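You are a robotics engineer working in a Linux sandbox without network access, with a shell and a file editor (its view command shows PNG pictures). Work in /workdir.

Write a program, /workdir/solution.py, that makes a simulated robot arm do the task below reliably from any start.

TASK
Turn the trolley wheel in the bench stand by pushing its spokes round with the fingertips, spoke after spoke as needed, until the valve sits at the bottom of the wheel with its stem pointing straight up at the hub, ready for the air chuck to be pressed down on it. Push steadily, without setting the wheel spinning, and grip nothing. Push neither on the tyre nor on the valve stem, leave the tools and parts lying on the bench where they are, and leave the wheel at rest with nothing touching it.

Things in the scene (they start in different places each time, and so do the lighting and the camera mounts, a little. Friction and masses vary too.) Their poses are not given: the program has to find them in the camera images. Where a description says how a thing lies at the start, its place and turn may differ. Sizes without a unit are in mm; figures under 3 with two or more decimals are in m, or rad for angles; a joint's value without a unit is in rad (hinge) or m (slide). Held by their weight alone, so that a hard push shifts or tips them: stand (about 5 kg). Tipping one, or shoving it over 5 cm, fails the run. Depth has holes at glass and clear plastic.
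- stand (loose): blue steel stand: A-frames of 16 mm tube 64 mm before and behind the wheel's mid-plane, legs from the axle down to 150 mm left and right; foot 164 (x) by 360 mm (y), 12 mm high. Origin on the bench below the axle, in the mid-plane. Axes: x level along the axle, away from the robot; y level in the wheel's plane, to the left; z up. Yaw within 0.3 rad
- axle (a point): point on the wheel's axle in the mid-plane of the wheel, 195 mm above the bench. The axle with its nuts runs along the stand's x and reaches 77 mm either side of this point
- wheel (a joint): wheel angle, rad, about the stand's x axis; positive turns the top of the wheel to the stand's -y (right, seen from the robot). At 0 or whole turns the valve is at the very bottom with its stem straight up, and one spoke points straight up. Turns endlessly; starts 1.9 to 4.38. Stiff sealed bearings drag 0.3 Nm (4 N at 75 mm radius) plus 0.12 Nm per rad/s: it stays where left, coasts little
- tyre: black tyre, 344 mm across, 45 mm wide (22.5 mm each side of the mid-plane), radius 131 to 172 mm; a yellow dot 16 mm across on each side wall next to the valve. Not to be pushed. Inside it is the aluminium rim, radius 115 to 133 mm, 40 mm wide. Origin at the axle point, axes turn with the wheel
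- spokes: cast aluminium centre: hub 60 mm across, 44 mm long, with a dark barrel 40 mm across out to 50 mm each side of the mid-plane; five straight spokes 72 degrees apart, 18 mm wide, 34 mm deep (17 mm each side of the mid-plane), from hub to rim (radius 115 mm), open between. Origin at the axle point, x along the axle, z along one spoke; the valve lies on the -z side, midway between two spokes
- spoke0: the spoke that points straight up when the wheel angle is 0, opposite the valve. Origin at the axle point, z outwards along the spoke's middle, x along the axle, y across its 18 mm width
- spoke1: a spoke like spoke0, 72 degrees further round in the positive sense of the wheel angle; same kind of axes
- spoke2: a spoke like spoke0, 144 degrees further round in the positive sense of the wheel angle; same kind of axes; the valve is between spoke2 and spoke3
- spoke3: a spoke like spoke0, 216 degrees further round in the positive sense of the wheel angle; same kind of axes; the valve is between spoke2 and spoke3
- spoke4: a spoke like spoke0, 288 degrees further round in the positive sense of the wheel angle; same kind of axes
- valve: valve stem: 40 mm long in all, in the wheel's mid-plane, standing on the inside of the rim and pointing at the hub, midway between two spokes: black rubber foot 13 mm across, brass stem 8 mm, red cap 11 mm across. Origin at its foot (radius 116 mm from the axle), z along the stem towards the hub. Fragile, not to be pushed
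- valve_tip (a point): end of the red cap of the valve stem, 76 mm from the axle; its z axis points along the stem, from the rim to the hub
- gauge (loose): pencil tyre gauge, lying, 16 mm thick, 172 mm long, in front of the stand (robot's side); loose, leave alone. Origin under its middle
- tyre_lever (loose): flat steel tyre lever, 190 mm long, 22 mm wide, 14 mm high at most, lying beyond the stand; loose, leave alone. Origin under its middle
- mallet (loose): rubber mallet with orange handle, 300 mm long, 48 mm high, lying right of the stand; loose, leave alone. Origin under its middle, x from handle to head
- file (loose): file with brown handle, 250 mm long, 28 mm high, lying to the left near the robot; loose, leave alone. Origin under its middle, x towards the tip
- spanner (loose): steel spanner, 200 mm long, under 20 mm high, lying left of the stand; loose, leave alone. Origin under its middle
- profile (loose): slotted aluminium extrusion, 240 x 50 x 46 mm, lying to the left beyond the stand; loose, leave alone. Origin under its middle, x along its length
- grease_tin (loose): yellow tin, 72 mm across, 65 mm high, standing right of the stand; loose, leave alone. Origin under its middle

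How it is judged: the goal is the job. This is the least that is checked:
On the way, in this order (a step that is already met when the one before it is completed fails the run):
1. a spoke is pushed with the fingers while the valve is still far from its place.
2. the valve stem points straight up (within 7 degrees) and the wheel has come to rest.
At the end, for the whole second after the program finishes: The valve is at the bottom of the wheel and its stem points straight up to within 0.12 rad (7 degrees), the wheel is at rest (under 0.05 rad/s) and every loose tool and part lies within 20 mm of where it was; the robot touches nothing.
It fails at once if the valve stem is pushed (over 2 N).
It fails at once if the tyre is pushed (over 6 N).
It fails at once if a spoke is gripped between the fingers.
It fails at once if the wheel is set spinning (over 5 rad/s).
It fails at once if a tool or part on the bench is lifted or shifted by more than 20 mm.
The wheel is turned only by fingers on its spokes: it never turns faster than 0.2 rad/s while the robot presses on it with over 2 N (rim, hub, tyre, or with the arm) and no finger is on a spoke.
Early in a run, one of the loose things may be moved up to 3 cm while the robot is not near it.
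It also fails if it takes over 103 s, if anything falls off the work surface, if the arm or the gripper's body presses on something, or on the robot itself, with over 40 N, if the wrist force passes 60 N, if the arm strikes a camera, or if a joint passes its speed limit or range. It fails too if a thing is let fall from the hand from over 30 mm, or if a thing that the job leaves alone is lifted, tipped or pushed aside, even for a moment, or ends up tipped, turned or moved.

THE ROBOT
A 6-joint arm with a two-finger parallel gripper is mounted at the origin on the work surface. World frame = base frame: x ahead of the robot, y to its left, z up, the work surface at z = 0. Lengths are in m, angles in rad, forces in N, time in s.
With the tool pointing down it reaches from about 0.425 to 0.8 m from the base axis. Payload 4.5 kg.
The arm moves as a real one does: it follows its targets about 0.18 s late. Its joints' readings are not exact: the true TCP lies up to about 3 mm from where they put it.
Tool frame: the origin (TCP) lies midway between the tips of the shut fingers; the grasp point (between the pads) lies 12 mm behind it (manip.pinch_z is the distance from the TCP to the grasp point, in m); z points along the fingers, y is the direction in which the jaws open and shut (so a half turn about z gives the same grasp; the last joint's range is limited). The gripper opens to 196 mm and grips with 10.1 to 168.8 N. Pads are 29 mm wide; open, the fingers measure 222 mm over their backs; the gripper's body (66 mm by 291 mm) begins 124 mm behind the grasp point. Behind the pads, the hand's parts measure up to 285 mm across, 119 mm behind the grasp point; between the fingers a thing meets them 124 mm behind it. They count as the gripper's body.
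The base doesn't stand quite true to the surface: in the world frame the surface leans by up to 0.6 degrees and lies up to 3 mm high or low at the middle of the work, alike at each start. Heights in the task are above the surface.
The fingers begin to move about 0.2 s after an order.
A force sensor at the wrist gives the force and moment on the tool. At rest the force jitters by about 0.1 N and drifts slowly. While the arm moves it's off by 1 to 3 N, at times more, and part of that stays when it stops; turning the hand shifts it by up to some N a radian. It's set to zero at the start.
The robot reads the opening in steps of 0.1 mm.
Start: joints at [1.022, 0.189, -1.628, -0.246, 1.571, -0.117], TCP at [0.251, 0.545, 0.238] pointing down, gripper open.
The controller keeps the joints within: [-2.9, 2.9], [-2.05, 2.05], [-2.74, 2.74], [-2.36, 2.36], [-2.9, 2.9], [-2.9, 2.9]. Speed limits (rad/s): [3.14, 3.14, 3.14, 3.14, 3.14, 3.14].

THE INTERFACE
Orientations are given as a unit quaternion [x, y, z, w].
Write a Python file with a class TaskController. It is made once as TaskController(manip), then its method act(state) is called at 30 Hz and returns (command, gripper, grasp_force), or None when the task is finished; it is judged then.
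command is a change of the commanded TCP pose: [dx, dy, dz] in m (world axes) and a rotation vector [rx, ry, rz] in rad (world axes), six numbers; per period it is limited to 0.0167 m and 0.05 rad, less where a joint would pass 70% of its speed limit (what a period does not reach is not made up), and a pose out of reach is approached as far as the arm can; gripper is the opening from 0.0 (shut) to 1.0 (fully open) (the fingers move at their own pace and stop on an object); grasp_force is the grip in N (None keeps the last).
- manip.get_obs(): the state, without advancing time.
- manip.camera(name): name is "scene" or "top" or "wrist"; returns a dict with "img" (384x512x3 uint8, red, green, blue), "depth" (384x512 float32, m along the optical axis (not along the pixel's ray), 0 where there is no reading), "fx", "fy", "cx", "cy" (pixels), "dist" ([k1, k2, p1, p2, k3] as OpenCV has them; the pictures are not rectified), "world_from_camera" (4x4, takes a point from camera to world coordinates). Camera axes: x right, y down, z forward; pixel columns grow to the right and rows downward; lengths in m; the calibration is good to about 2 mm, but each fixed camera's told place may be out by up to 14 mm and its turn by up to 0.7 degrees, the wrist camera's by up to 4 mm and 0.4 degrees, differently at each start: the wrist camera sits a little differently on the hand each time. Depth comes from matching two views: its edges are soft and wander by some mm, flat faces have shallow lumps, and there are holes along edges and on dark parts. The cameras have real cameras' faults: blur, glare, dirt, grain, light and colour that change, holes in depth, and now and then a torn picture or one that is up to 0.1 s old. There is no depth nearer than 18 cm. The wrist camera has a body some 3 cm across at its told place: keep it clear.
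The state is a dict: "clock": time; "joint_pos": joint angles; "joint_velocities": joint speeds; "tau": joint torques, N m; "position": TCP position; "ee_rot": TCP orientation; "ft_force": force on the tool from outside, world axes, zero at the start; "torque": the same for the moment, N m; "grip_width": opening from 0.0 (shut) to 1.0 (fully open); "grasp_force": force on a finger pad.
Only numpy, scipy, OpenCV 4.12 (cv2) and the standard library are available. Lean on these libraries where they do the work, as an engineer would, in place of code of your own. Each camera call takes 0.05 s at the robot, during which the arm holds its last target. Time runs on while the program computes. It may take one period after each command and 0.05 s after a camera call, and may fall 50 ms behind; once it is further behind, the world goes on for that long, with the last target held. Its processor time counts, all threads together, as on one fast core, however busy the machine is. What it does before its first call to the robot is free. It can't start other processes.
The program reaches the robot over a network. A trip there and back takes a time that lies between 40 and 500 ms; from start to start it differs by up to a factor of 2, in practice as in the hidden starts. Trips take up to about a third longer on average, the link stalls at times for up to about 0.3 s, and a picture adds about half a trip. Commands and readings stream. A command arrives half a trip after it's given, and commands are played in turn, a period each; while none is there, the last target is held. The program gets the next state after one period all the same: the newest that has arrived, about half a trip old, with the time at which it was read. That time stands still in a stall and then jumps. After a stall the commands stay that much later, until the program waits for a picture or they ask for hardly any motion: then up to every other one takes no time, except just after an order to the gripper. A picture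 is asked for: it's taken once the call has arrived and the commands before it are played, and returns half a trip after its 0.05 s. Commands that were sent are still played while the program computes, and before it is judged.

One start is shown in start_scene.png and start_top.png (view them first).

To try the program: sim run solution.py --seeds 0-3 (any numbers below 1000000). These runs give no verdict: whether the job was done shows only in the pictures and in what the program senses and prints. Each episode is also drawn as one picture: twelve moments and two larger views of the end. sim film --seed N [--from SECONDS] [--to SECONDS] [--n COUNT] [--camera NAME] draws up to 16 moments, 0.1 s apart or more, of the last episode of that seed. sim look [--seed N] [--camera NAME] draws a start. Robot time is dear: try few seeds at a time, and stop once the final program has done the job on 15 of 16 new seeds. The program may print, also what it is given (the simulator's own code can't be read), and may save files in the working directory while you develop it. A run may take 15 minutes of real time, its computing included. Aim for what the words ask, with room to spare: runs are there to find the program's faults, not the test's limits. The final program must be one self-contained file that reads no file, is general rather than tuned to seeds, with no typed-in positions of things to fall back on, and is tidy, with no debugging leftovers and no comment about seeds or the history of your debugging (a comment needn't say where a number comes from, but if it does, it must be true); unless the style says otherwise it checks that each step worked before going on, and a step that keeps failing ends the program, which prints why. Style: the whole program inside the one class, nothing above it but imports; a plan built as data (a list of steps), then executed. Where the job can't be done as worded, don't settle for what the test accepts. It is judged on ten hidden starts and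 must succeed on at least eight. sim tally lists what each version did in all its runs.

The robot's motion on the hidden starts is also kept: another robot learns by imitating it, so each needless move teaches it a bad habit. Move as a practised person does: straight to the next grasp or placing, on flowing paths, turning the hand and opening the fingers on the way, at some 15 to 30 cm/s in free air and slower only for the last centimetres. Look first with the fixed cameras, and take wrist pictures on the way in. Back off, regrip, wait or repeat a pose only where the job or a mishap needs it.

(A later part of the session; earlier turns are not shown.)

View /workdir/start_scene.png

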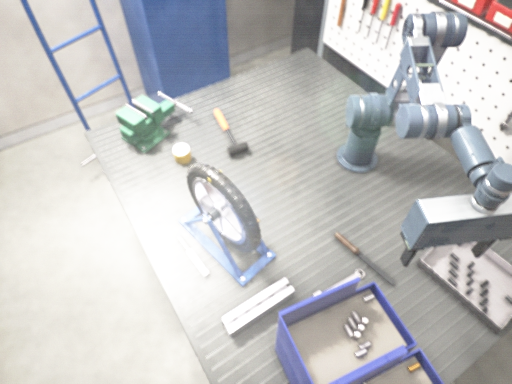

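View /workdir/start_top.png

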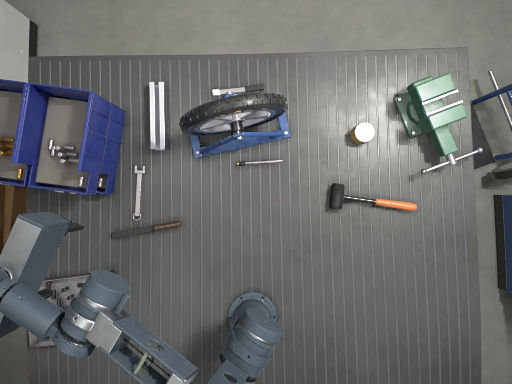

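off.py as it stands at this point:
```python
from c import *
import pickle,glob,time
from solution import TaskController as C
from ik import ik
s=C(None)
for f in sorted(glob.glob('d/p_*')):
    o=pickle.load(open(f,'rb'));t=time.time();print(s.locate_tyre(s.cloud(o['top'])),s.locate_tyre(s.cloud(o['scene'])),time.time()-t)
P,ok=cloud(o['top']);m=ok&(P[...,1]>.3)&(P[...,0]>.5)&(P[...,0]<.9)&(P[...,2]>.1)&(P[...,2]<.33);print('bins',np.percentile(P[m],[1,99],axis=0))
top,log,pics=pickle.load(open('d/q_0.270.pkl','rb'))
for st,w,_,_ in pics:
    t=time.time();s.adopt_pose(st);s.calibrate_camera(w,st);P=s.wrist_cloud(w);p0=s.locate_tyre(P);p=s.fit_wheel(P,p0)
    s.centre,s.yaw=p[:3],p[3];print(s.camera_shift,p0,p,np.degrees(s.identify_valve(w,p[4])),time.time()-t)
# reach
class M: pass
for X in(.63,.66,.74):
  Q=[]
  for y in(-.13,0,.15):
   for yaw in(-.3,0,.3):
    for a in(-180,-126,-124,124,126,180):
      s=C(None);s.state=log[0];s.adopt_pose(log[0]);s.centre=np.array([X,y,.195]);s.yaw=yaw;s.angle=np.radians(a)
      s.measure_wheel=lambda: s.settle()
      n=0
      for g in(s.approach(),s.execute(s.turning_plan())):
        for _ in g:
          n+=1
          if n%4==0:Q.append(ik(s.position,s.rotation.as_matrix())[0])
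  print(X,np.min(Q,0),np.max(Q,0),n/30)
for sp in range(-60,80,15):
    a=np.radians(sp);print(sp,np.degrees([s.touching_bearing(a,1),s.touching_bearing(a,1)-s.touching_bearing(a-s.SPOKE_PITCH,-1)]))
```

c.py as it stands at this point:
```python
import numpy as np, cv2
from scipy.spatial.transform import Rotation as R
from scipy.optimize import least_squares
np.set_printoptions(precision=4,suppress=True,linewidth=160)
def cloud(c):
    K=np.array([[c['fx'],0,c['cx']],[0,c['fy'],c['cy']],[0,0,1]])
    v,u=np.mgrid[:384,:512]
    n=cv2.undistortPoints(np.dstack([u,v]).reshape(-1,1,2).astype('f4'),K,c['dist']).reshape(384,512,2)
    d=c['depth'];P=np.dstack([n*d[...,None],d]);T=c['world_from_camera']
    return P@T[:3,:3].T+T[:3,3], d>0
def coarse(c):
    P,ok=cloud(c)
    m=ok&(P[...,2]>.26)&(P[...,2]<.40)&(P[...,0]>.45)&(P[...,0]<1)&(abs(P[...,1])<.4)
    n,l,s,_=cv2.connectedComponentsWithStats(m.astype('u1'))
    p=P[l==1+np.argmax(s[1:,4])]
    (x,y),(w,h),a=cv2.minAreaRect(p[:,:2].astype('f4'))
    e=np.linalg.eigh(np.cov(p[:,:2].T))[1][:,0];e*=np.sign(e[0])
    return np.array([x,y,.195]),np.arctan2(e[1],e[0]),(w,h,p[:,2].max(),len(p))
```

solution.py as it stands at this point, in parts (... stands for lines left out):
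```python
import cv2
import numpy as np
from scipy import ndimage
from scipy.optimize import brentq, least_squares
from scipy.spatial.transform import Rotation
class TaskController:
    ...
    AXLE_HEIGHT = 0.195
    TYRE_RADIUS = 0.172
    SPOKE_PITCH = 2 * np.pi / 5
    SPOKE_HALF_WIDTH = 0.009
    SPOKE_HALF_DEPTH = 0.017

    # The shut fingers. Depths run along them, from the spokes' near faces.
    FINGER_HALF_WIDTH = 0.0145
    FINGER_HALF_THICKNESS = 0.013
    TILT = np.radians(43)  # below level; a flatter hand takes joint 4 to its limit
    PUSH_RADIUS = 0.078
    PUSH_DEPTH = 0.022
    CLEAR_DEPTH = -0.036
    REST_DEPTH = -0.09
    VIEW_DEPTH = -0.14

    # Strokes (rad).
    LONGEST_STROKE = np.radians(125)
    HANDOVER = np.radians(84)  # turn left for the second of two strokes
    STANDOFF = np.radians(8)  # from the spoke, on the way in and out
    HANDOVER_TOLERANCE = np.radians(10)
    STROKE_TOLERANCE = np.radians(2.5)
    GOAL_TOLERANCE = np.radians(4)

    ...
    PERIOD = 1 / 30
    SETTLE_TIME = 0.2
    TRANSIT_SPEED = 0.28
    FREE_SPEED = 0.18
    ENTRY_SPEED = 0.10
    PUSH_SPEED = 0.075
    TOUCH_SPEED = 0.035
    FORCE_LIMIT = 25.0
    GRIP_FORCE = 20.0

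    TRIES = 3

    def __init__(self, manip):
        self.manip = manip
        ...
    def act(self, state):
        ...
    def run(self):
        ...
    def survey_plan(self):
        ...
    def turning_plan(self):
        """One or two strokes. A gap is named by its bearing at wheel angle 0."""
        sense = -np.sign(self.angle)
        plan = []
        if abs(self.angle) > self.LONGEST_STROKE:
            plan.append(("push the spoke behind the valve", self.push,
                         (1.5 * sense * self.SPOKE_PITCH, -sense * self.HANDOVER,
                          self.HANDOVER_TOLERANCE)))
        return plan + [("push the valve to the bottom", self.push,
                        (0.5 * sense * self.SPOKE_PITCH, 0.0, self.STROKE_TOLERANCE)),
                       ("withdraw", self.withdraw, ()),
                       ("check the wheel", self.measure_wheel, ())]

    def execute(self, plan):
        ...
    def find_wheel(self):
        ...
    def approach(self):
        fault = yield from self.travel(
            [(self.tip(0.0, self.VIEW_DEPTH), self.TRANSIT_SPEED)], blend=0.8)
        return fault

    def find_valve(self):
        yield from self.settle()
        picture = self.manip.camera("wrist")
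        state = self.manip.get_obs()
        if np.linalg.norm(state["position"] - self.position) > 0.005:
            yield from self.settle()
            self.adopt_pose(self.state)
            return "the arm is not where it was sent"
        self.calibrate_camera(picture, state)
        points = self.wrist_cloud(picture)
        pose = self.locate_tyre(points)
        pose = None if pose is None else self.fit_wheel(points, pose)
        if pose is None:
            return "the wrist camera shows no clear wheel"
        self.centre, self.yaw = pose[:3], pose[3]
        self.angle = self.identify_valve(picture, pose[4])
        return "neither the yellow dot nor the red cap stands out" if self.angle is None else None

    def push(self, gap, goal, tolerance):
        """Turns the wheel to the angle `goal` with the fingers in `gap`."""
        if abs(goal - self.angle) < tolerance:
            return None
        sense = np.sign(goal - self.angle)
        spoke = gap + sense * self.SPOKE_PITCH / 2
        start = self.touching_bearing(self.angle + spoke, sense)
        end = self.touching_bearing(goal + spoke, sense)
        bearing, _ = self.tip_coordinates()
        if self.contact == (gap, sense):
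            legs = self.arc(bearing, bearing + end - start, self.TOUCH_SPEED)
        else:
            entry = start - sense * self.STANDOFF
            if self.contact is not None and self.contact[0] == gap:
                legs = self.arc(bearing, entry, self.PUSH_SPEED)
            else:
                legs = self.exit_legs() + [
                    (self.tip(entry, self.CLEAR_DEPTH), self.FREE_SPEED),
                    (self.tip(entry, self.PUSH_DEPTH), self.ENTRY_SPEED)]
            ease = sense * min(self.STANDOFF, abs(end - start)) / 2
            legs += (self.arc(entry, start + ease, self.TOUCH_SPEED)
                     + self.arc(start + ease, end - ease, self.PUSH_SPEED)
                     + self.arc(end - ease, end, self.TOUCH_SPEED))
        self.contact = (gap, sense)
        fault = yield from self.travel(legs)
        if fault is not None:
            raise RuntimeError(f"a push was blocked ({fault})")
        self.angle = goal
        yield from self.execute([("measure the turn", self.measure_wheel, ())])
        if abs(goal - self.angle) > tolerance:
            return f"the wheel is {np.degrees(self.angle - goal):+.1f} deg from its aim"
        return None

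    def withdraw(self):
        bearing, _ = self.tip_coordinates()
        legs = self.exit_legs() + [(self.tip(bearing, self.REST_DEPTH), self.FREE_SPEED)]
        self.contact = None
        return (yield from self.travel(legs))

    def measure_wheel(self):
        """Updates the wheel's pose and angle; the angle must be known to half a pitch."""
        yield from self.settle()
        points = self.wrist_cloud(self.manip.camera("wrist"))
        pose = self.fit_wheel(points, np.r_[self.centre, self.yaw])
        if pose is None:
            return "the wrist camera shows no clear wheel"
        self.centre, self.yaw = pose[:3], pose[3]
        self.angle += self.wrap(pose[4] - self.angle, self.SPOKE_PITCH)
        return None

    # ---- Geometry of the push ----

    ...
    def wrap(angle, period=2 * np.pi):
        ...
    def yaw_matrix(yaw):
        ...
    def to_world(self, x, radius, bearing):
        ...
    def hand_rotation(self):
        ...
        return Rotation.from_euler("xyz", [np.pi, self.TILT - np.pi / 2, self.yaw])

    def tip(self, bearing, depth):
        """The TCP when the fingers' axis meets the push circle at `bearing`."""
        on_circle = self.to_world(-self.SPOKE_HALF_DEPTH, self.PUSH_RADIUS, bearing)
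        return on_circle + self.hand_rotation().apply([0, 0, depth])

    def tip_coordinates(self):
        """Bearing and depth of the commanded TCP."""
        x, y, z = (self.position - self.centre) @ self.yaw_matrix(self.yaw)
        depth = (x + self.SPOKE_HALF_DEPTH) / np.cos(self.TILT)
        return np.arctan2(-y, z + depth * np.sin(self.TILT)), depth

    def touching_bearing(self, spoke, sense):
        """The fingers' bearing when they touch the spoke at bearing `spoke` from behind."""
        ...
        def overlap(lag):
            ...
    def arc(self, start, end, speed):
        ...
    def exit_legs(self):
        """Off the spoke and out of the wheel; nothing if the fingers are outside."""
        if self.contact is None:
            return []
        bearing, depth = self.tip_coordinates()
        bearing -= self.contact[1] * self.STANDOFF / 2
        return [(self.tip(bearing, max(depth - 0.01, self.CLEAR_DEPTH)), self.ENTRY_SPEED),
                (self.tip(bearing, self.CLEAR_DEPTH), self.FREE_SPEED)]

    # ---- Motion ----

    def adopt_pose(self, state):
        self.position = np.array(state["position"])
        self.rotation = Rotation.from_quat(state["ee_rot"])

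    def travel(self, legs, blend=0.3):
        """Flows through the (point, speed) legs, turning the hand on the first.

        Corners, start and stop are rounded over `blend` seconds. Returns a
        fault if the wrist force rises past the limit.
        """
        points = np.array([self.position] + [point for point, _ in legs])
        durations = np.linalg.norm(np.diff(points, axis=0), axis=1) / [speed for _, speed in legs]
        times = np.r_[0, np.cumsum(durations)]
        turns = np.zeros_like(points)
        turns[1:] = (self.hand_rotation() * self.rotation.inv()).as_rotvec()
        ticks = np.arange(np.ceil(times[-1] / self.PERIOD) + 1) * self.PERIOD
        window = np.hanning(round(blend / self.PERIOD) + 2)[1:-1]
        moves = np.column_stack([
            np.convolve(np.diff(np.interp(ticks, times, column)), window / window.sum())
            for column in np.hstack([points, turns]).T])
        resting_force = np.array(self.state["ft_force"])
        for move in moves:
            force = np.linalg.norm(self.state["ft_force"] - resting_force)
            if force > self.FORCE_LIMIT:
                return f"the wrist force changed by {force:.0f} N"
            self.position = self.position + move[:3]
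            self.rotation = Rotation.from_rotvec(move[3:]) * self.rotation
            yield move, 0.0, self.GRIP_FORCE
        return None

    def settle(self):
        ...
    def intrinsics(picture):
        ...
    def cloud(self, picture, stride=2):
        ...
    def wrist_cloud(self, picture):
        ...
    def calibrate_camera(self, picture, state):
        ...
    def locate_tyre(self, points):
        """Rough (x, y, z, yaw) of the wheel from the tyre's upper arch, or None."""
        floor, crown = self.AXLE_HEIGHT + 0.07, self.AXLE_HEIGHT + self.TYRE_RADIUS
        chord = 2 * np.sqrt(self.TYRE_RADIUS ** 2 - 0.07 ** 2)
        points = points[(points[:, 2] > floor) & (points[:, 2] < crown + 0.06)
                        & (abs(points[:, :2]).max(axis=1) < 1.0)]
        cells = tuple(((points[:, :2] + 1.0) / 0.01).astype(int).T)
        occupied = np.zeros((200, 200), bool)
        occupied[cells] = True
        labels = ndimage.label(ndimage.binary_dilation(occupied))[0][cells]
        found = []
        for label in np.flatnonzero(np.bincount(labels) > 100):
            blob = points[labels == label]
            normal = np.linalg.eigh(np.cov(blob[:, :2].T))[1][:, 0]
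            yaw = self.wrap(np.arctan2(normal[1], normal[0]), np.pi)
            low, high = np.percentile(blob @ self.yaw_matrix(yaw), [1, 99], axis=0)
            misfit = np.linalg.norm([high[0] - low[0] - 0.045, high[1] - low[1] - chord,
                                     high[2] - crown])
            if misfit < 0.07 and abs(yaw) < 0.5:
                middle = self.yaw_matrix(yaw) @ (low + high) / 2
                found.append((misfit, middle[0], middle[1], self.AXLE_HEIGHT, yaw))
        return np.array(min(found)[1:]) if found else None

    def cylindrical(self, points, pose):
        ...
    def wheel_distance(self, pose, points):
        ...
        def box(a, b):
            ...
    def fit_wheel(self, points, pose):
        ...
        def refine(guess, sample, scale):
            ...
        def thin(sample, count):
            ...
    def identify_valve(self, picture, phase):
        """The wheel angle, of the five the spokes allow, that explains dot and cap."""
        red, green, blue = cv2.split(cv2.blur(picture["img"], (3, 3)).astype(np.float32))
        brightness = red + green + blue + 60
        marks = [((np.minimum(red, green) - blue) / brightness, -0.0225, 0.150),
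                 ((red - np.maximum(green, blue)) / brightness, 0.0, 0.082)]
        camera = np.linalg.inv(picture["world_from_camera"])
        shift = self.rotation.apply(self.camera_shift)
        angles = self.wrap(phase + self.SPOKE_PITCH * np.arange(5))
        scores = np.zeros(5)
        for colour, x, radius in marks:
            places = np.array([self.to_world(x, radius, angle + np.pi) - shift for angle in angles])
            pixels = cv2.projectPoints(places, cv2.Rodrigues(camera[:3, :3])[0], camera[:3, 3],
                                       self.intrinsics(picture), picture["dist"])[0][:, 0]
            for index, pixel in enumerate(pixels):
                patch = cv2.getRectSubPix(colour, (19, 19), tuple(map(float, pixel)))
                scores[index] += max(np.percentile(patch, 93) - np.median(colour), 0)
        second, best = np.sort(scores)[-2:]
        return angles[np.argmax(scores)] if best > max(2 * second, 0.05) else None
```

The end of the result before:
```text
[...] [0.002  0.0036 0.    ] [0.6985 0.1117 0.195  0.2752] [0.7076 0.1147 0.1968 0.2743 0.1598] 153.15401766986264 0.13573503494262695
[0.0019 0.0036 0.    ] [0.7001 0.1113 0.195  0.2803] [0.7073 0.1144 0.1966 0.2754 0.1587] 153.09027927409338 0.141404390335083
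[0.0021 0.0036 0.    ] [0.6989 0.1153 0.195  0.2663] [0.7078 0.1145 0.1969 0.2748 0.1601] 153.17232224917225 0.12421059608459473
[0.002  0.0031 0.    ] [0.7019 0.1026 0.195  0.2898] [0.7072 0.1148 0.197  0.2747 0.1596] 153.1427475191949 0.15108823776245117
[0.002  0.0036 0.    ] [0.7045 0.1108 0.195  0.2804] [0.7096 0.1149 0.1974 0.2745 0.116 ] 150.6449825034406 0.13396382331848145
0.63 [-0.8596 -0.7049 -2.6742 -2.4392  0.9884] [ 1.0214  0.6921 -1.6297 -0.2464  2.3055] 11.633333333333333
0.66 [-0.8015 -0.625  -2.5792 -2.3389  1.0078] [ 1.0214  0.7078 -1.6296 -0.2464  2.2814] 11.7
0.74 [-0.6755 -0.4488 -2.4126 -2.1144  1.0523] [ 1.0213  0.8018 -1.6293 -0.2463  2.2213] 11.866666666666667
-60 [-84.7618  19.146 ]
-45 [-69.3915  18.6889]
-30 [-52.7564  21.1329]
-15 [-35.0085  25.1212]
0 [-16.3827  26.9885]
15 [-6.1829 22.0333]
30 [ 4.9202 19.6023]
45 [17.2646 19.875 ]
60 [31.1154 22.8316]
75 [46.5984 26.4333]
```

```bash
cd /workdir; python - <<'E'
s=open('solution.py').read()
s=s.replace("np.radians(43)","np.radians(45)").replace("np.radians(125)","np.radians(122)")
s=s.replace("""        points = points[(points[:, 2] > floor) & (points[:, 2] < crown + 0.06)
                        & (abs(points[:, :2]).max(axis=1) < 1.0)]
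""","""        in_reach = (points[:, 0] > 0) & (np.hypot(points[:, 0], points[:, 1]) < 0.99)
        points = points[in_reach & (points[:, 2] > floor) & (points[:, 2] < crown + 0.06)]
""")
open('solution.py','w').write(s)
E
cat > wrap.txt <<'E'

import pickle,time
Base=TaskController
class TaskController(Base):
    def __init__(s,m):
        s.log=[];s.pics=[]
        class M:
            def camera(_,n):
                p=m.camera(n);s.pics.append((n,p,s.position,s.rotation));return p
            def get_obs(_): return m.get_obs()
        super().__init__(M());np.set_printoptions(precision=4,suppress=True,linewidth=150)
    def act(s,st):
        c=super().act(st);s.log.append((st,s.position,s.contact,s.angle))
        if c is None:
            q=np.array([l[0]['joint_pos'] for l in s.log]);print('q3,q4 min',q[:,2:4].min(0),'shift',s.camera_shift)
            pickle.dump((s.log,s.pics,s.centre,s.yaw,s.angle,s.camera_shift),open('d/r_%.4f.pkl'%s.yaw,'wb'))
        return c
    def rep(s,n): print(n,'t=%.1f'%s.state['clock'],s.centre,'%.4f'%s.yaw,None if s.angle is None else round(np.degrees(s.angle),2),'track',(s.manip.get_obs()['position']-s.position)*1000)
    def find_wheel(s):
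        r=yield from super().find_wheel();s.rep('top');return r
    def find_valve(s):
        r=yield from super().find_valve();s.rep('valve');return r
    def measure_wheel(s):
        r=yield from super().measure_wheel();s.rep('meas');return r
E
cat solution.py wrap.txt > dbg.py; python off.py | sed -n '1,6p;15,17p'; sim run dbg.py --seeds 0-2
```

```text
[ 0.6613 -0.0895  0.195  -0.2995] None 0.04249882698059082
[0.6999 0.1307 0.195  0.2651] [0.7153 0.1241 0.195  0.2938] 0.03823399543762207
[ 0.6763 -0.024   0.195   0.0505] [ 0.6814 -0.0042  0.195   0.0886] 0.02622056007385254
[ 0.7156 -0.0133  0.195  -0.2481] [ 0.7013  0.0178  0.195  -0.2172] 0.03505396842956543
[ 0.6672  0.0035  0.195  -0.0474] [0.6705 0.0133 0.195  0.0204] 0.026915311813354492
[ 0.6938  0.0651  0.195  -0.2511] [ 0.7032  0.0966  0.195  -0.2254] 0.036010026931762695
0.63 [-0.8325 -0.6836 -2.6172 -2.2376  1.0192] [ 1.0214  0.5674 -1.6296 -0.2464  2.2656] 11.666666666666666
0.66 [-0.7768 -0.6071 -2.5251 -2.1588  1.0373] [ 1.0214  0.6004 -1.6295 -0.2463  2.2428] 11.7
0.74 [-0.6595 -0.4372 -2.3694 -1.9676  1.0785] [ 1.0213  0.7202 -1.6293 -0.2463  2.1884] 11.866666666666667
seed 0: ran (15.39 s, 0.06 s of it while the program computed)
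  peaks (forces smoothed over 0.04 s; joint_speed as a share of its limit): {'wrist_N': 12.29, 'joint_speed': 0.24}
  printed:
    top t=0.0 [ 0.6575 -0.0894  0.195 ] -0.2946 None track [-0.0052 -0.0044 -0.0059]
    valve t=3.7 [ 0.6503 -0.0852  0.1963] -0.2817 -134.93 track [0.0025 0.2078 0.4089]
    meas t=6.9 [ 0.6496 -0.0867  0.197 ] -0.2812 -88.8 track [0.6763 1.4189 1.6619]
    meas t=11.2 [ 0.6494 -0.0868  0.1971] -0.2796 -3.91 track [0.2814 0.0938 1.3089]
    push the valve to the bottom: the wheel is -3.9 deg from its aim
    meas t=12.2 [ 0.6494 -0.0867  0.1971] -0.2791 1.35 track [0.0622 0.3006 0.3253]
    meas t=13.7 [ 0.6497 -0.0858  0.1969] -0.2804 1.39 track [ 0.1615 -0.2291 -0.1658]
    Done: the valve is +1.4 deg from the bottom.
    q3,q4 min [-2.5259 -2.0621] shift [0.0029 0.0004 0.    ]
seed 1: ran (15.77 s, 0.05 s of it while the program computed)
  peaks (forces smoothed over 0.04 s; joint_speed as a share of its limit): {'wrist_N': 11.43, 'joint_speed': 0.2}
  printed:
    top t=0.0 [0.7015 0.1321 0.195 ] 0.2728 None track [0.0089 0.0003 0.0257]
    valve t=3.3 [0.7078 0.115  0.1967] 0.2750 153.23 track [-0.0103  0.2291  0.404 ]
    meas t=7.1 [0.7081 0.1142 0.1971] 0.2736 87.3 track [0.3084 0.0759 1.4017]
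    meas t=11.4 [0.7082 0.1144 0.1971] 0.2739 3.58 track [0.258  0.1886 1.1472]
    push the valve to the bottom: the wheel is +3.6 deg from its aim
    meas t=12.4 [0.7081 0.1144 0.1972] 0.2732 -1.18 track [ 0.0538 -0.0912  0.3068]
    meas t=14.0 [0.708  0.1147 0.1969] 0.2745 -1.44 track [ 0.1358  0.5305 -0.1229]
    Done: the valve is -1.4 deg from the bottom.
    q3,q4 min [-2.3529 -1.9189] shift [0.0022 0.0037 0.    ]
seed 2: ran (16.21 s, 0.05 s of it while the program computed)
  peaks (forces smoothed over 0.04 s; joint_speed as a share of its limit): {'wrist_N': 11.64, 'joint_speed': 0.21}
  printed:
    top t=0.0 [ 0.7133 -0.0133  0.195 ] -0.2460 None track [ 0.0011 -0.0034  0.004 ]
    valve t=3.6 [ 0.7006 -0.0108  0.1967] -0.2443 -165.6 track [0.006  0.1972 0.4243]
    meas t=7.6 [ 0.701  -0.0108  0.1966] -0.2451 -87.94 track [0.3737 0.2846 1.8585]
    meas t=11.9 [ 0.701  -0.0109  0.1967] -0.2434 -3.6 track [0.3279 0.1765 1.4505]
    push the valve to the bottom: the wheel is -3.6 deg from its aim
    meas t=12.9 [ 0.7009 -0.0111  0.1966] -0.2428 1.58 track [0.0506 0.2876 0.3017]
    meas t=14.4 [ 0.7008 -0.0114  0.1969] -0.2467 1.57 track [ 0.1657 -0.6205 -0.1616]
    Done: the valve is +1.6 deg from the bottom.
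    q3,q4 min [-2.3872 -1.9705] shift [0.0029 0.0001 0.    ]
seed 0 drawn, picture: /workdir/pics/film_10_0.png
seed 1 drawn, picture: /workdir/pics/film_10_1.png
seed 2 drawn, picture: /workdir/pics/film_10_2.png
3 run
```

View /workdir/pics/film_10_0.png

```bash
cd /workdir; ls d; cat > lg.py <<'E'
from c import *
import pickle,sys
from solution import TaskController as C
log,pics,c,yaw,a,sh=pickle.load(open(sys.argv[1],'rb'))
s=C(None);s.centre=c;s.yaw=yaw;f0=None
for st,p,con,an in log[::3]:
    if con is None and f0 is None: continue
    if f0 is None:f0=st['ft_force']
    s.position=p;b,d=s.tip_coordinates();s.position=st['position'];b2,d2=s.tip_coordinates()
    print('%.2f cmd %.1f %.0f  act %.1f %.0f'%(st['clock'],np.degrees(b),d*1e3,np.degrees(b2),d2*1e3),((st['ft_force']-f0)@s.yaw_matrix(yaw)).round(1))
cv2.imwrite('a.png',np.vstack([np.hstack([p[1]['img'][...,::-1] for p in r]) for r in (pics[1:3],pics[-2:])]))
E
python lg.py d/r_-0.2467.pkl
```

View /workdir/a.png

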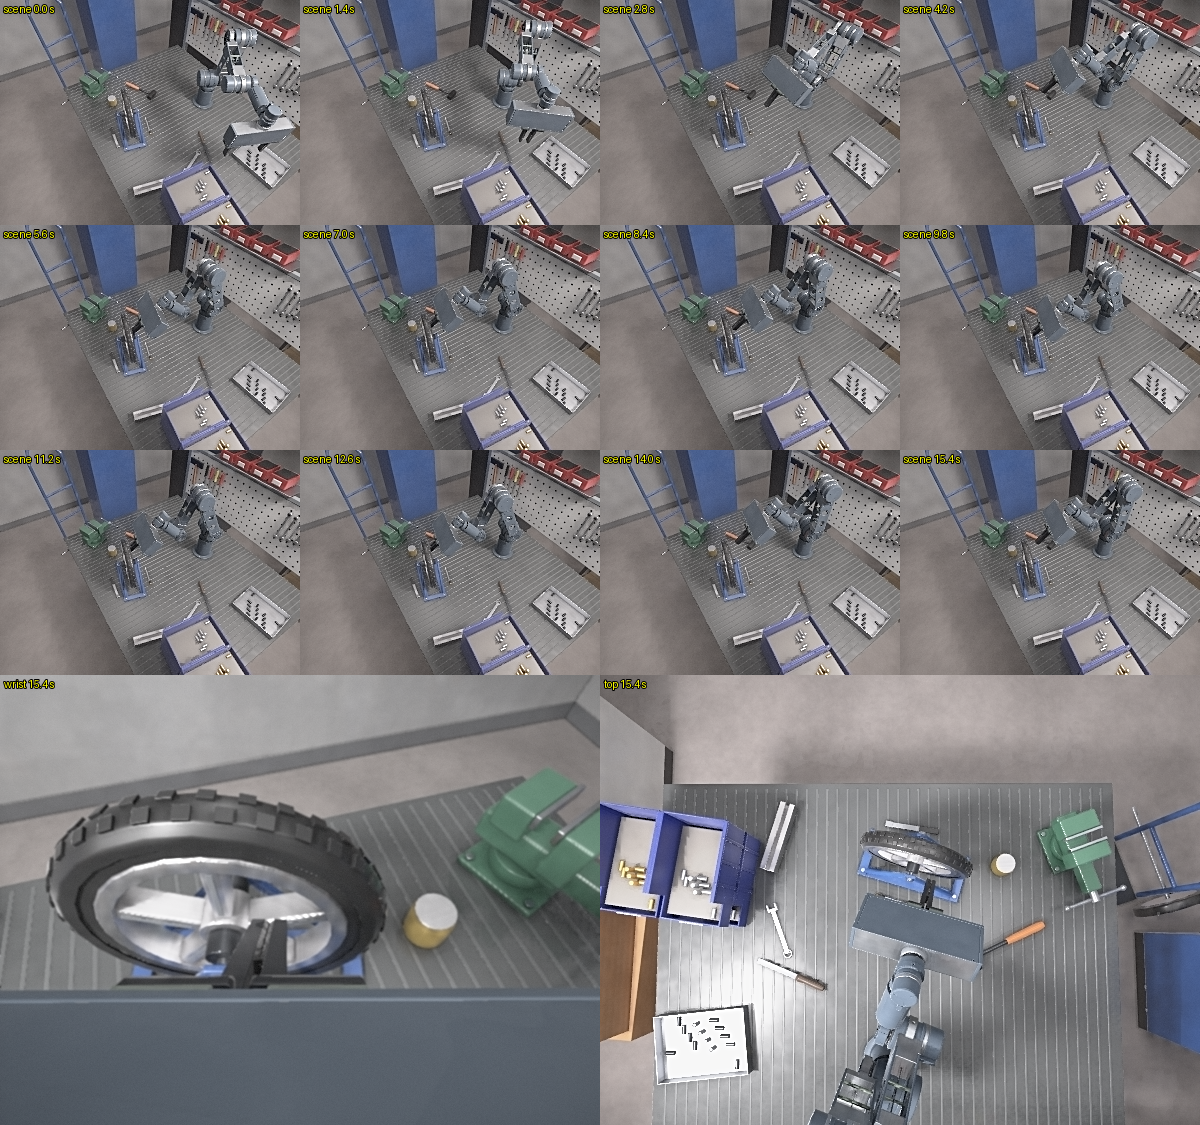

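```text
p_1799214962369.pkl
p_1799214963187.pkl
p_1799214963267.pkl
p_1799214963409.pkl
p_1799214974323.pkl
p_1799214976348.pkl
q_0.270.pkl
r_-0.2467.pkl
r_-0.2804.pkl
r_0.2745.pkl
3.56 cmd -0.8 -122  act -2.3 -126 [0. 0. 0.]
4.09 cmd -2.0 -119  act -0.8 -122 [-0.7  0.1  0.4]
4.19 cmd -6.4 -110  act -0.8 -122 [-0.8  0.2  0.3]
4.29 cmd -12.7 -99  act -0.8 -122 [-0.8  0.3  0.1]
4.40 cmd -19.6 -87  act -1.0 -121 [-1.5 -0.7  0.9]
4.49 cmd -26.9 -76  act -2.4 -118 [-2.3  0.1  2.1]
4.60 cmd -34.5 -64  act -6.2 -110 [-1.  -0.4  1.5]
4.69 cmd -42.1 -52  act -10.9 -101 [-0.8 -0.5  1.7]
4.79 cmd -48.6 -41  act -17.2 -90 [-0.3  1.1  0. ]
4.89 cmd -51.4 -30  act -24.2 -78 [-0.5 -0.8  0.4]
5.00 cmd -51.7 -20  act -32.2 -66 [-1.4 -0.6 -2. ]
5.09 cmd -51.7 -10  act -39.1 -55 [-0.2 -0.2 -1.5]
5.19 cmd -51.7 0  act -45.6 -44 [-0.1  0.8 -1.6]
5.29 cmd -51.7 10  act -49.4 -33 [-1.1  1.2 -1.1]
5.39 cmd -51.2 18  act -51.1 -23 [-1.4  1.5 -0.6]
5.49 cmd -49.5 21  act -51.5 -13 [-1.3  0.4 -0.1]
5.60 cmd -46.9 21  act -51.7 -2 [-1.3  1.1  0.6]
5.69 cmd -44.3 21  act -51.8 7 [-0.   0.6 -0.6]
5.79 cmd -41.7 21  act -51.4 14 [-0.1  0.8 -1.2]
5.89 cmd -38.1 21  act -49.8 19 [ 0.1 -0.2 -0.6]
5.99 cmd -33.1 21  act -47.6 21 [-0.8  0.2 -0.5]
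6.09 cmd -27.5 21  act -44.9 22 [-1.1  0.1  0.2]
6.19 cmd -22.0 21  act -42.7 22 [ 0.7  4.  -4. ]
6.29 cmd -16.5 22  act -40.0 21 [ 0.2  3.6 -5.3]
6.39 cmd -10.9 22  act -35.1 21 [-2.   3.3 -6. ]
6.49 cmd -5.4 22  act -29.5 21 [-1.5  3.6 -4. ]
6.59 cmd 0.2 22  act -23.8 22 [-1.2  3.3 -4.1]
6.69 cmd 5.7 22  act -18.2 22 [-0.8  4.1 -4.5]
6.78 cmd 11.3 22  act -13.8 22 [ 3.6  8.2 -6.2]
6.90 cmd 16.8 22  act -8.2 21 [ 2.3  8.7 -5.3]
6.99 cmd 22.3 22  act -3.0 21 [ 0.5  7.9 -4. ]
7.09 cmd 26.8 22  act 2.4 21 [-0.2  8.9 -3. ]
7.19 cmd 29.6 22  act 7.9 22 [ 0.2  8.7 -2.1]
7.29 cmd 30.7 22  act 13.4 22 [-0.9  7.3  0.2]
7.39 cmd 30.8 22  act 18.4 22 [-1.1  7.9 -0.4]
7.49 cmd 30.8 22  act 23.1 22 [-0.4  6.1  0.4]
7.59 cmd 30.8 22  act 26.5 22 [-0.4  4.8  1.1]
8.07 cmd 30.5 21  act 29.9 22 [0.1 4.5 2.4]
8.16 cmd 28.8 16  act 30.1 22 [0.4 3.8 2.7]
8.28 cmd 27.1 4  act 30.3 22 [0.6 3.1 3. ]
8.37 cmd 26.8 -13  act 30.4 22 [1.1 3.4 3.3]
8.47 cmd 25.3 -28  act 30.8 21 [2.8 1.5 1.2]
8.57 cmd 17.7 -35  act 30.7 16 [ 0.8 -0.3 -1.9]
8.68 cmd 3.8 -36  act 28.9 5 [ 0.4  1.  -0.2]
8.77 cmd -12.4 -36  act 27.9 -8 [-0.6 -0.3 -0.4]
8.87 cmd -27.9 -36  act 25.5 -22 [-1.8 -1.6  2. ]
8.97 cmd -39.7 -35  act 19.1 -30 [-1.2 -1.5  2.3]
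9.07 cmd -44.3 -29  act 7.8 -34 [-0.7 -1.2  0.6]
9.17 cmd -44.7 -19  act -7.0 -36 [-0.2 -1.2 -0.4]
9.27 cmd -44.7 -9  act -22.6 -36 [-0.6  0.2 -0.5]
9.37 cmd -44.7 1  act -34.7 -35 [-1.3  2.   0.7]
9.47 cmd -44.7 11  act -41.4 -30 [-0.8  1.9  0.2]
9.57 cmd -44.3 19  act -43.5 -21 [0.2 0.7 0.1]
9.68 cmd -42.5 22  act -44.4 -11 [-0.5  0.4  0.5]
9.77 cmd -39.9 22  act -44.6 -2 [-0.5 -0.2 -0.3]
9.88 cmd -37.4 22  act -44.7 8 [-0.8  0.5 -0.4]
9.97 cmd -34.7 22  act -44.3 15 [-0.1 -0.2  0.1]
10.07 cmd -31.2 22  act -42.6 20 [-0.3  0.  -0.4]
10.18 cmd -26.1 22  act -40.4 21 [-0.7  0.3 -0.3]
10.27 cmd -20.6 22  act -37.8 22 [-0.3 -0.2  0.3]
10.37 cmd -15.1 22  act -35.1 23 [-0.7  0.1  0.2]
10.47 cmd -9.6 22  act -33.0 22 [ 1.   4.8 -4.4]
10.57 cmd -4.1 22  act -28.2 22 [-1.1  3.6 -5. ]
10.67 cmd 1.5 22  act -22.7 22 [-0.9  4.1 -4.6]
10.77 cmd 7.0 22  act -17.0 22 [-0.6  4.1 -3.7]
10.87 cmd 12.5 22  act -12.5 22 [ 4.1  8.5 -5.7]
10.97 cmd 18.0 22  act -7.4 22 [ 1.6  9.3 -5.7]
11.07 cmd 23.6 22  act -1.8 22 [-0.6  8.3 -3.1]
11.17 cmd 29.1 22  act 3.6 22 [-0.8  9.3 -2.7]
11.27 cmd 34.6 22  act 9.1 22 [-0.5  8.7 -2.1]
11.37 cmd 39.1 22  act 14.5 22 [-0.6  7.7 -0.6]
11.47 cmd 41.8 22  act 19.6 22 [-0.2  8.8  0.1]
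11.57 cmd 42.9 22  act 25.0 23 [-0.5  7.8  0.7]
11.67 cmd 42.9 22  act 30.3 23 [-0.7  7.2  1. ]
11.77 cmd 42.9 22  act 35.0 23 [-0.8  6.   2.1]
11.87 cmd 43.0 22  act 38.2 23 [-0.1  4.7  1.6]
12.34 cmd 43.6 22  act 42.2 23 [1.3 4.  2.7]
12.44 cmd 45.3 22  act 42.3 23 [1.7 3.6 2.9]
12.54 cmd 46.6 22  act 42.4 23 [1.7 3.4 3.2]
12.64 cmd 46.7 22  act 42.6 23 [1.8 3.9 3.6]
12.74 cmd 46.7 22  act 43.2 23 [2.1 5.2 3.4]
12.84 cmd 46.7 22  act 44.4 22 [1.3 5.9 3. ]
13.32 cmd 46.4 22  act 46.4 22 [-0.5  4.8  2.5]
13.43 cmd 44.8 17  act 46.5 22 [-0.6  5.   2.5]
13.53 cmd 43.1 6  act 46.5 22 [-0.5  5.1  2.5]
13.62 cmd 42.8 -11  act 46.5 22 [-0.3  5.   3. ]
13.72 cmd 43.0 -29  act 46.9 21 [ 0.   0.3 -0.2]
13.82 cmd 43.8 -48  act 46.6 17 [ 0.4 -1.  -1.4]
13.93 cmd 45.2 -67  act 44.7 6 [ 0.5  0.7 -0.4]
14.03 cmd 46.4 -83  act 43.9 -7 [-0.6 -0.2 -0.3]
14.12 cmd 46.9 -89  act 43.6 -24 [0.2 0.5 0. ]
14.22 cmd 46.9 -90  act 44.1 -42 [-1.3 -0.2 -0.2]
14.32 cmd 46.9 -90  act 45.0 -60 [-0.3  0.8 -0.3]
14.43 cmd 46.9 -90  act 45.8 -75 [-1.2 -0.5  1.5]
```

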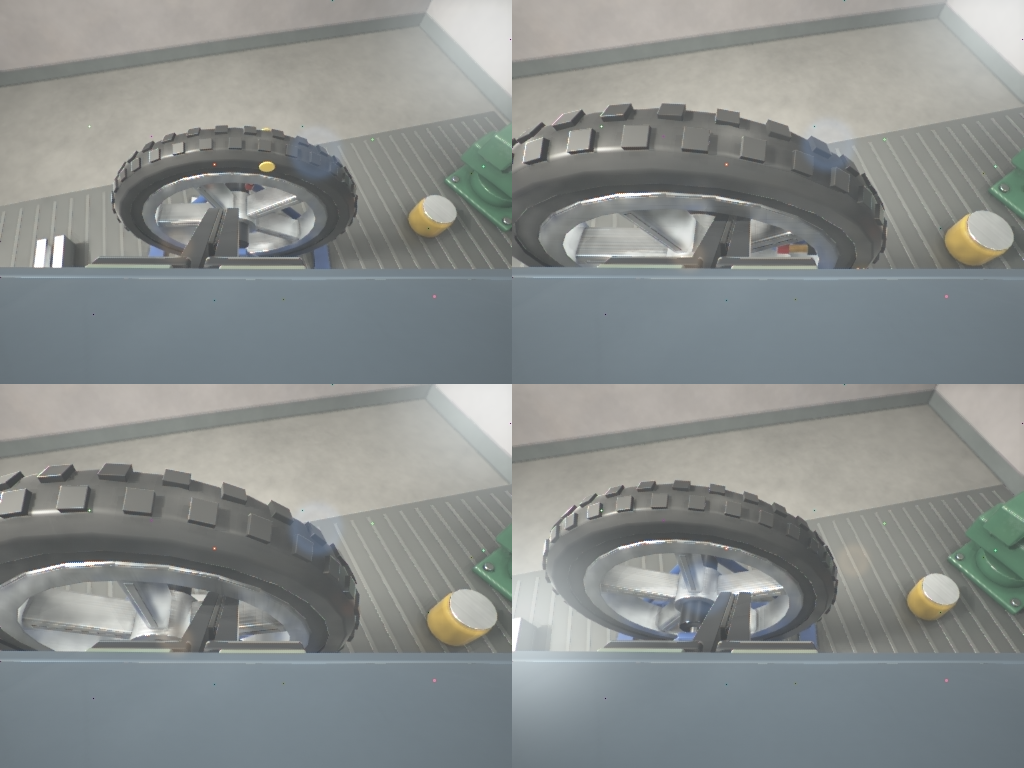

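```bash
cd /workdir; cat > sc.py <<'E'
from c import *
import pickle,glob,sys
src=open('solution.py').read().replace("        second, best =","        self.scores=scores\n        second, best =")
exec(src)
for f in sorted(glob.glob('d/r_*')):
    log,pics,c,yaw,a,sh=pickle.load(open(f,'rb'))
    s=TaskController(None);s.centre=c;s.yaw=yaw;s.camera_shift=sh;out=f
    for n,w,p,r in (pics[1],pics[-1]):
        s.position,s.rotation=p,r;q=s.fit_wheel(s.wrist_cloud(w),np.r_[c,yaw]);s.identify_valve(w,q[4]);out+=' '+str(np.sort(s.scores)[::-1][:2].round(3))
    n,w,p,r=pics[1];x,y,z=((s.cloud(w,1)-p)@r.as_matrix()).T
    m=(abs(x-.0145)<.01)&(abs(y)<.025)&(z<.01)&(z>-.05)
    print(out,sh[:2],'w',np.diff(np.percentile(y[m],[2,98])),'ztip',np.percentile(z[m],99).round(4),'x(z)',np.polyfit(z[m],x[m],1))
E
python sc.py
python - <<'E'
import pickle,cv2,numpy as np,glob
ims=[pickle.load(open(f,'rb'))[1][1][1]['img'][195:270,175:255,::-1] for f in sorted(glob.glob('/workdir/d/r_*'))]
cv2.imwrite('/workdir/a.png',cv2.resize(np.hstack(ims),None,fx=7,fy=7,interpolation=cv2.INTER_CUBIC))
E
```

View /workdir/a.png

```text
d/r_-0.2467.pkl [0.208 0.024] [0.008 0.007] [0.0029 0.0001] w [0.0244] ztip -0.004 x(z) [-0.0083  0.0114]
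d/r_-0.2804.pkl [0.23  0.014] [0.009 0.007] [0.0029 0.0004] w [0.0243] ztip -0.0008 x(z) [-0.0244  0.0108]
d/r_0.2745.pkl [0.397 0.018] [0.025 0.025] [0.0022 0.0037] w [0.0249] ztip 0.0015 x(z) [-0.0125  0.012 ]
```

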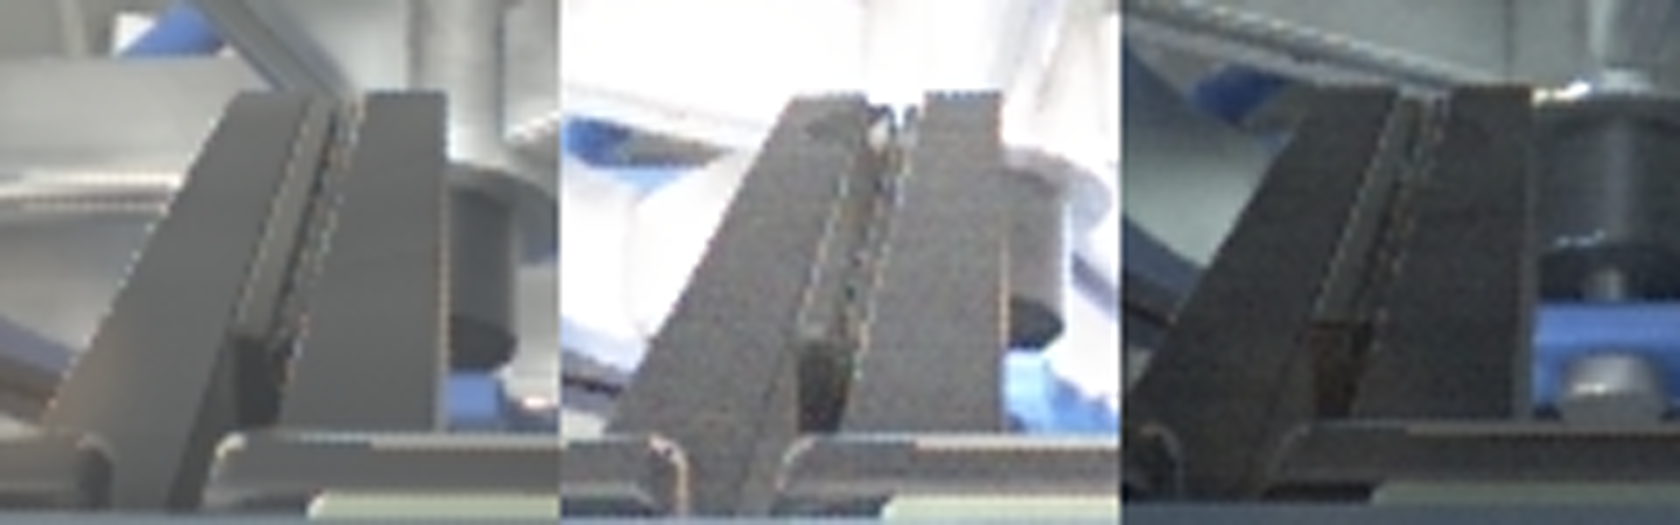

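```bash
cd /workdir; python - <<'E'
s=open('solution.py').read()
def rp(a,b):
    global s
    assert s.count(a)==1,a
    s=s.replace(a,b)
rp("FINGER_HALF_WIDTH = 0.0145","FINGER_HALF_WIDTH = 0.0125  # as the wrist camera sees them")
rp("FORCE_LIMIT = 25.0","FORCE_LIMIT = 28.0")
rp('''("check the wheel", self.measure_wheel, ())''','''("check the wheel", self.measure_wheel, (True,))''')
rp('''        fault = yield from self.travel(
            [(self.tip(0.0, self.VIEW_DEPTH), self.TRANSIT_SPEED)], blend=0.8)
        return fault
''','''        yield from self.travel([(self.tip(0.0, self.VIEW_DEPTH), self.TRANSIT_SPEED)], blend=0.8)
''')
rp('''        return "neither the yellow dot nor the red cap stands out" if self.angle is None else None
''','''        if self.angle is None:
            bearing, _ = self.tip_coordinates(self.position)
            aside = -0.6 if bearing > 0.3 else 0.6
            yield from self.travel([(self.tip(aside, self.VIEW_DEPTH), self.FREE_SPEED)])
            return "neither the yellow dot nor the red cap stands out"
        return None
''')
rp('''        bearing, _ = self.tip_coordinates()
        if self.contact == (gap, sense):''','''        bearing, _ = self.tip_coordinates(self.manip.get_obs()["position"])
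        if self.contact == (gap, sense):''')
rp('''        fault = yield from self.travel(legs)
        if fault is not None:
            raise RuntimeError(f"a push was blocked ({fault})")
''','''        yield from self.travel(legs)
''')
rp('''        bearing, _ = self.tip_coordinates()
        legs = self.exit''','''        bearing, _ = self.tip_coordinates(self.position)
        legs = self.exit''')
rp("        return (yield from self.travel(legs))\n","        yield from self.travel(legs, guarded=False)\n")
rp('''    def measure_wheel(self):
        """Updates the wheel's pose and angle; the angle must be known to half a pitch."""
        yield from self.settle()
        points = self.wrist_cloud(self.manip.camera("wrist"))
        pose = self.fit_wheel(points, np.r_[self.centre, self.yaw])
''','''    def measure_wheel(self, seek_valve=False):
        """Updates the wheel's pose and angle.

        Of the five angles the spokes allow, the one nearest the expected angle
        is taken, unless the valve is sought and shows elsewhere.
        """
        yield from self.settle()
        picture = self.manip.camera("wrist")
        pose = self.fit_wheel(self.wrist_cloud(picture), np.r_[self.centre, self.yaw])
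''')
rp('''self.angle, self.SPOKE_PITCH)
        return None''','''self.angle, self.SPOKE_PITCH)
        seen = self.identify_valve(picture, pose[4]) if seek_valve else None
        if seen is not None:
            self.angle = seen
        return None''')
rp('''    def tip_coordinates(self):
        """Bearing and depth of the commanded TCP."""
        x, y, z = (self.position - self.centre)''','''    def tip_coordinates(self, position):
        """Bearing and depth of a TCP position: the inverse of `tip`."""
        x, y, z = (position - self.centre)''')
rp("bearing, depth = self.tip_coordinates()","bearing, depth = self.tip_coordinates(self.position)")
rp("blend=0.3):","blend=0.3, guarded=True):")
rp('''seconds. Returns a
        fault if the wrist force rises past the limit.''','''seconds. A guarded
        move ends the plan if the wrist force passes the limit.''')
rp('''        resting_force = np.array(self.state["ft_force"])
''','')
rp('''            force = np.linalg.norm(self.state["ft_force"] - resting_force)
            if force > self.FORCE_LIMIT:
                return f"the wrist force changed by {force:.0f} N"
''','''            force = np.linalg.norm(self.state["ft_force"])
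            if guarded and force > self.FORCE_LIMIT:
                raise RuntimeError(f"the hand is blocked ({force:.0f} N at the wrist)")
''')
rp('''            yield move, 0.0, self.GRIP_FORCE
        return None
''','''            yield move, 0.0, self.GRIP_FORCE
''')
rp("max(2 * second, 0.05)","max(2 * second, 0.08)")
open('solution.py','w').write(s)
E
sed -i 's/def measure_wheel(s):/def measure_wheel(s,*a):/; s/super().measure_wheel()/super().measure_wheel(*a)/' wrap.txt
cat solution.py wrap.txt > dbg.py; sim run dbg.py --seeds 3-8; python sc.py
```

```text
seed 3: ran (14.4 s)
  peaks (forces smoothed over 0.04 s; joint_speed as a share of its limit): {'wrist_N': 11.46, 'joint_speed': 0.23}
  printed:
    top t=0.0 [ 0.6755 -0.0246  0.195 ] 0.0479 None track [ 0.02   -0.0028  0.0001]
    valve t=3.6 [ 0.6713 -0.0121  0.1954] 0.0567 122.44 track [0.009  0.2584 0.4376]
    meas t=6.8 [ 0.6713 -0.013   0.1955] 0.0548 85.69 track [ 0.548  -1.0473  1.3229]
    meas t=11.0 [ 0.6713 -0.0132  0.1954] 0.0550 2.01 track [0.3594 0.0412 1.4471]
    meas t=12.6 [ 0.6715 -0.0125  0.1954] 0.0549 0.59 track [ 0.1951  0.5215 -0.245 ]
    Done: the valve is +0.6 deg from the bottom.
    q3,q4 min [-2.4652 -2.0104] shift [-0.0013  0.0013  0.    ]
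seed 4: ran (15.27 s, 0.07 s of it while the program computed)
  peaks (forces smoothed over 0.04 s; joint_speed as a share of its limit): {'wrist_N': 12.23, 'joint_speed': 0.21}
  printed:
    top t=0.0 [0.6947 0.065  0.195 ] -0.2607 None track [ 0.0204 -0.0057  0.0032]
    valve t=3.3 [0.7017 0.0694 0.1913] -0.2426 -164.63 track [0.017  0.2123 0.4213]
    meas t=7.5 [0.701  0.0679 0.192 ] -0.2420 -84.95 track [0.5005 0.3367 2.6358]
    meas t=11.8 [0.7009 0.0681 0.1923] -0.2431 1.18 track [0.2565 0.1576 1.1404]
    meas t=13.4 [0.7011 0.0684 0.1918] -0.2440 2.4 track [ 0.1974 -0.1774 -0.2127]
    Done: the valve is +2.4 deg from the bottom.
    q3,q4 min [-2.3581 -1.9498] shift [-0.0021  0.0011  0.    ]
seed 5: ran (13.94 s)
  peaks (forces smoothed over 0.04 s; joint_speed as a share of its limit): {'wrist_N': 11.41, 'joint_speed': 0.23}
  printed:
    top t=0.0 [0.6672 0.0033 0.195 ] -0.0460 None track [0.0031 0.0038 0.0006]
    valve t=3.4 [0.6643 0.0067 0.193 ] -0.0286 -137.35 track [-0.0859  0.3038  0.4272]
    meas t=6.7 [0.6638 0.003  0.1935] -0.0273 -86.63 track [0.7125 1.7215 1.9523]
    meas t=10.8 [0.6636 0.0022 0.1936] -0.0260 0.01 track [0.3099 0.0965 1.227 ]
    meas t=12.3 [0.664  0.0024 0.1935] -0.0269 0.87 track [ 0.1983 -0.1872 -0.3821]
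    Done: the valve is +0.9 deg from the bottom.
    q3,q4 min [-2.4905 -2.0173] shift [-0.0046 -0.0003  0.    ]
seed 6: ran (11.51 s, 0.05 s of it while the program computed)
  peaks (forces smoothed over 0.04 s; joint_speed as a share of its limit): {'wrist_N': 11.22, 'joint_speed': 0.33}
  printed:
    top t=0.0 [0.5774 0.0555 0.195 ] -0.0669 None track [-0.0168  0.0106  0.0001]
    valve t=3.2 [0.5774 0.063  0.1953] -0.0695 -110.44 track [0.0269 0.199  0.4284]
    meas t=8.1 [0.5772 0.0621 0.1962] -0.0673 -2.09 track [0.3166 0.1418 1.2374]
    meas t=9.7 [0.5774 0.0625 0.1957] -0.0701 -0.98 track [ 0.0589 -0.2415 -0.4188]
    Done: the valve is -1.0 deg from the bottom.
    q3,q4 min [-2.7155 -2.2296] shift [-0.001 -0.     0.   ]
seed 7: ran (13.92 s)
  peaks (forces smoothed over 0.04 s; joint_speed as a share of its limit): {'wrist_N': 10.9, 'joint_speed': 0.23}
  printed:
    top t=0.0 [0.6591 0.1459 0.195 ] -0.1427 None track [0.0087 0.0038 0.0147]
    valve t=3.0 [0.6595 0.1533 0.195 ] -0.1602 151.73 track [-0.0402  0.2706  0.5068]
    meas t=6.5 [0.6604 0.1538 0.1955] -0.1602 85.76 track [ 0.2937 -0.0478  1.3673]
    meas t=10.6 [0.6605 0.154  0.1956] -0.1602 1.5 track [0.2376 0.0333 1.1246]
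    meas t=12.1 [0.6601 0.1541 0.195 ] -0.1615 0.79 track [ 0.6936  0.0908 -0.3344]
    Done: the valve is +0.8 deg from the bottom.
    q3,q4 min [-2.376  -1.9426] shift [-0.001   0.0019  0.    ]
seed 8: ran (14.07 s)
  peaks (forces smoothed over 0.04 s; joint_speed as a share of its limit): {'wrist_N': 11.04, 'joint_speed': 0.24}
  printed:
    top t=0.0 [0.6502 0.0815 0.195 ] 0.1775 None track [0.0218 0.0117 0.0247]
    valve t=3.3 [0.6457 0.0917 0.1953] 0.1716 -127.21 track [-0.1453  0.5314  0.5369]
    meas t=6.6 [0.6458 0.0915 0.1954] 0.1730 -84.93 track [0.1069 0.6057 0.6471]
    meas t=10.7 [0.6458 0.0915 0.1956] 0.1740 -1.17 track [0.4154 0.0565 1.3092]
    meas t=12.3 [0.646  0.0914 0.1955] 0.1714 -0.2 track [ 0.1986 -0.1022 -0.3304]
    Done: the valve is -0.2 deg from the bottom.
    q3,q4 min [-2.5013 -2.0218] shift [-0.0004  0.0029  0.    ]
seed 3 drawn, picture: /workdir/pics/film_16_3.png
seed 4 drawn, picture: /workdir/pics/film_16_4.png
seed 5 drawn, picture: /workdir/pics/film_16_5.png
seed 6 drawn, picture: /workdir/pics/film_16_6.png
seed 7 drawn, picture: /workdir/pics/film_16_7.png
seed 8 drawn, picture: /workdir/pics/film_16_8.png
6 run
d/r_-0.0269.pkl [0.402 0.011] [0.017 0.008] [-0.0046 -0.0003] w [0.0248] ztip -0.0014 x(z) [-0.0094  0.0168]
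d/r_-0.0701.pkl [0.35  0.031] [0.049 0.034] [-0.001 -0.   ] w [0.0247] ztip -0.0067 x(z) [0.0044 0.0139]
d/r_-0.1615.pkl [0.282 0.051] [0.049 0.035] [-0.001   0.0019] w [0.0248] ztip -0.0049 x(z) [-0.011   0.0133]
d/r_-0.2440.pkl [0.307 0.016] [0.016 0.011] [-0.0021  0.0011] w [0.0244] ztip -0.0007 x(z) [-0.001   0.0147]
d/r_-0.2467.pkl [0.208 0.024] [0.008 0.007] [0.0029 0.0001] w [0.0244] ztip -0.004 x(z) [-0.0083  0.0114]
d/r_-0.2804.pkl [0.23  0.014] [0.009 0.007] [0.0029 0.0004] w [0.0243] ztip -0.0008 x(z) [-0.0244  0.0108]
d/r_0.0549.pkl [0.301 0.007] [0.012 0.011] [-0.0013  0.0013] w [0.0242] ztip -0.0046 x(z) [-0.0131  0.0136]
d/r_0.1714.pkl [0.324 0.128] [0.126 0.117] [-0.0004  0.0029] w [0.0246] ztip -0.0031 x(z) [-0.0078  0.0128]
d/r_0.2745.pkl [0.397 0.018] [0.025 0.025] [0.0022 0.0037] w [0.0249] ztip 0.0015 x(z) [-0.0125  0.012 ]
```

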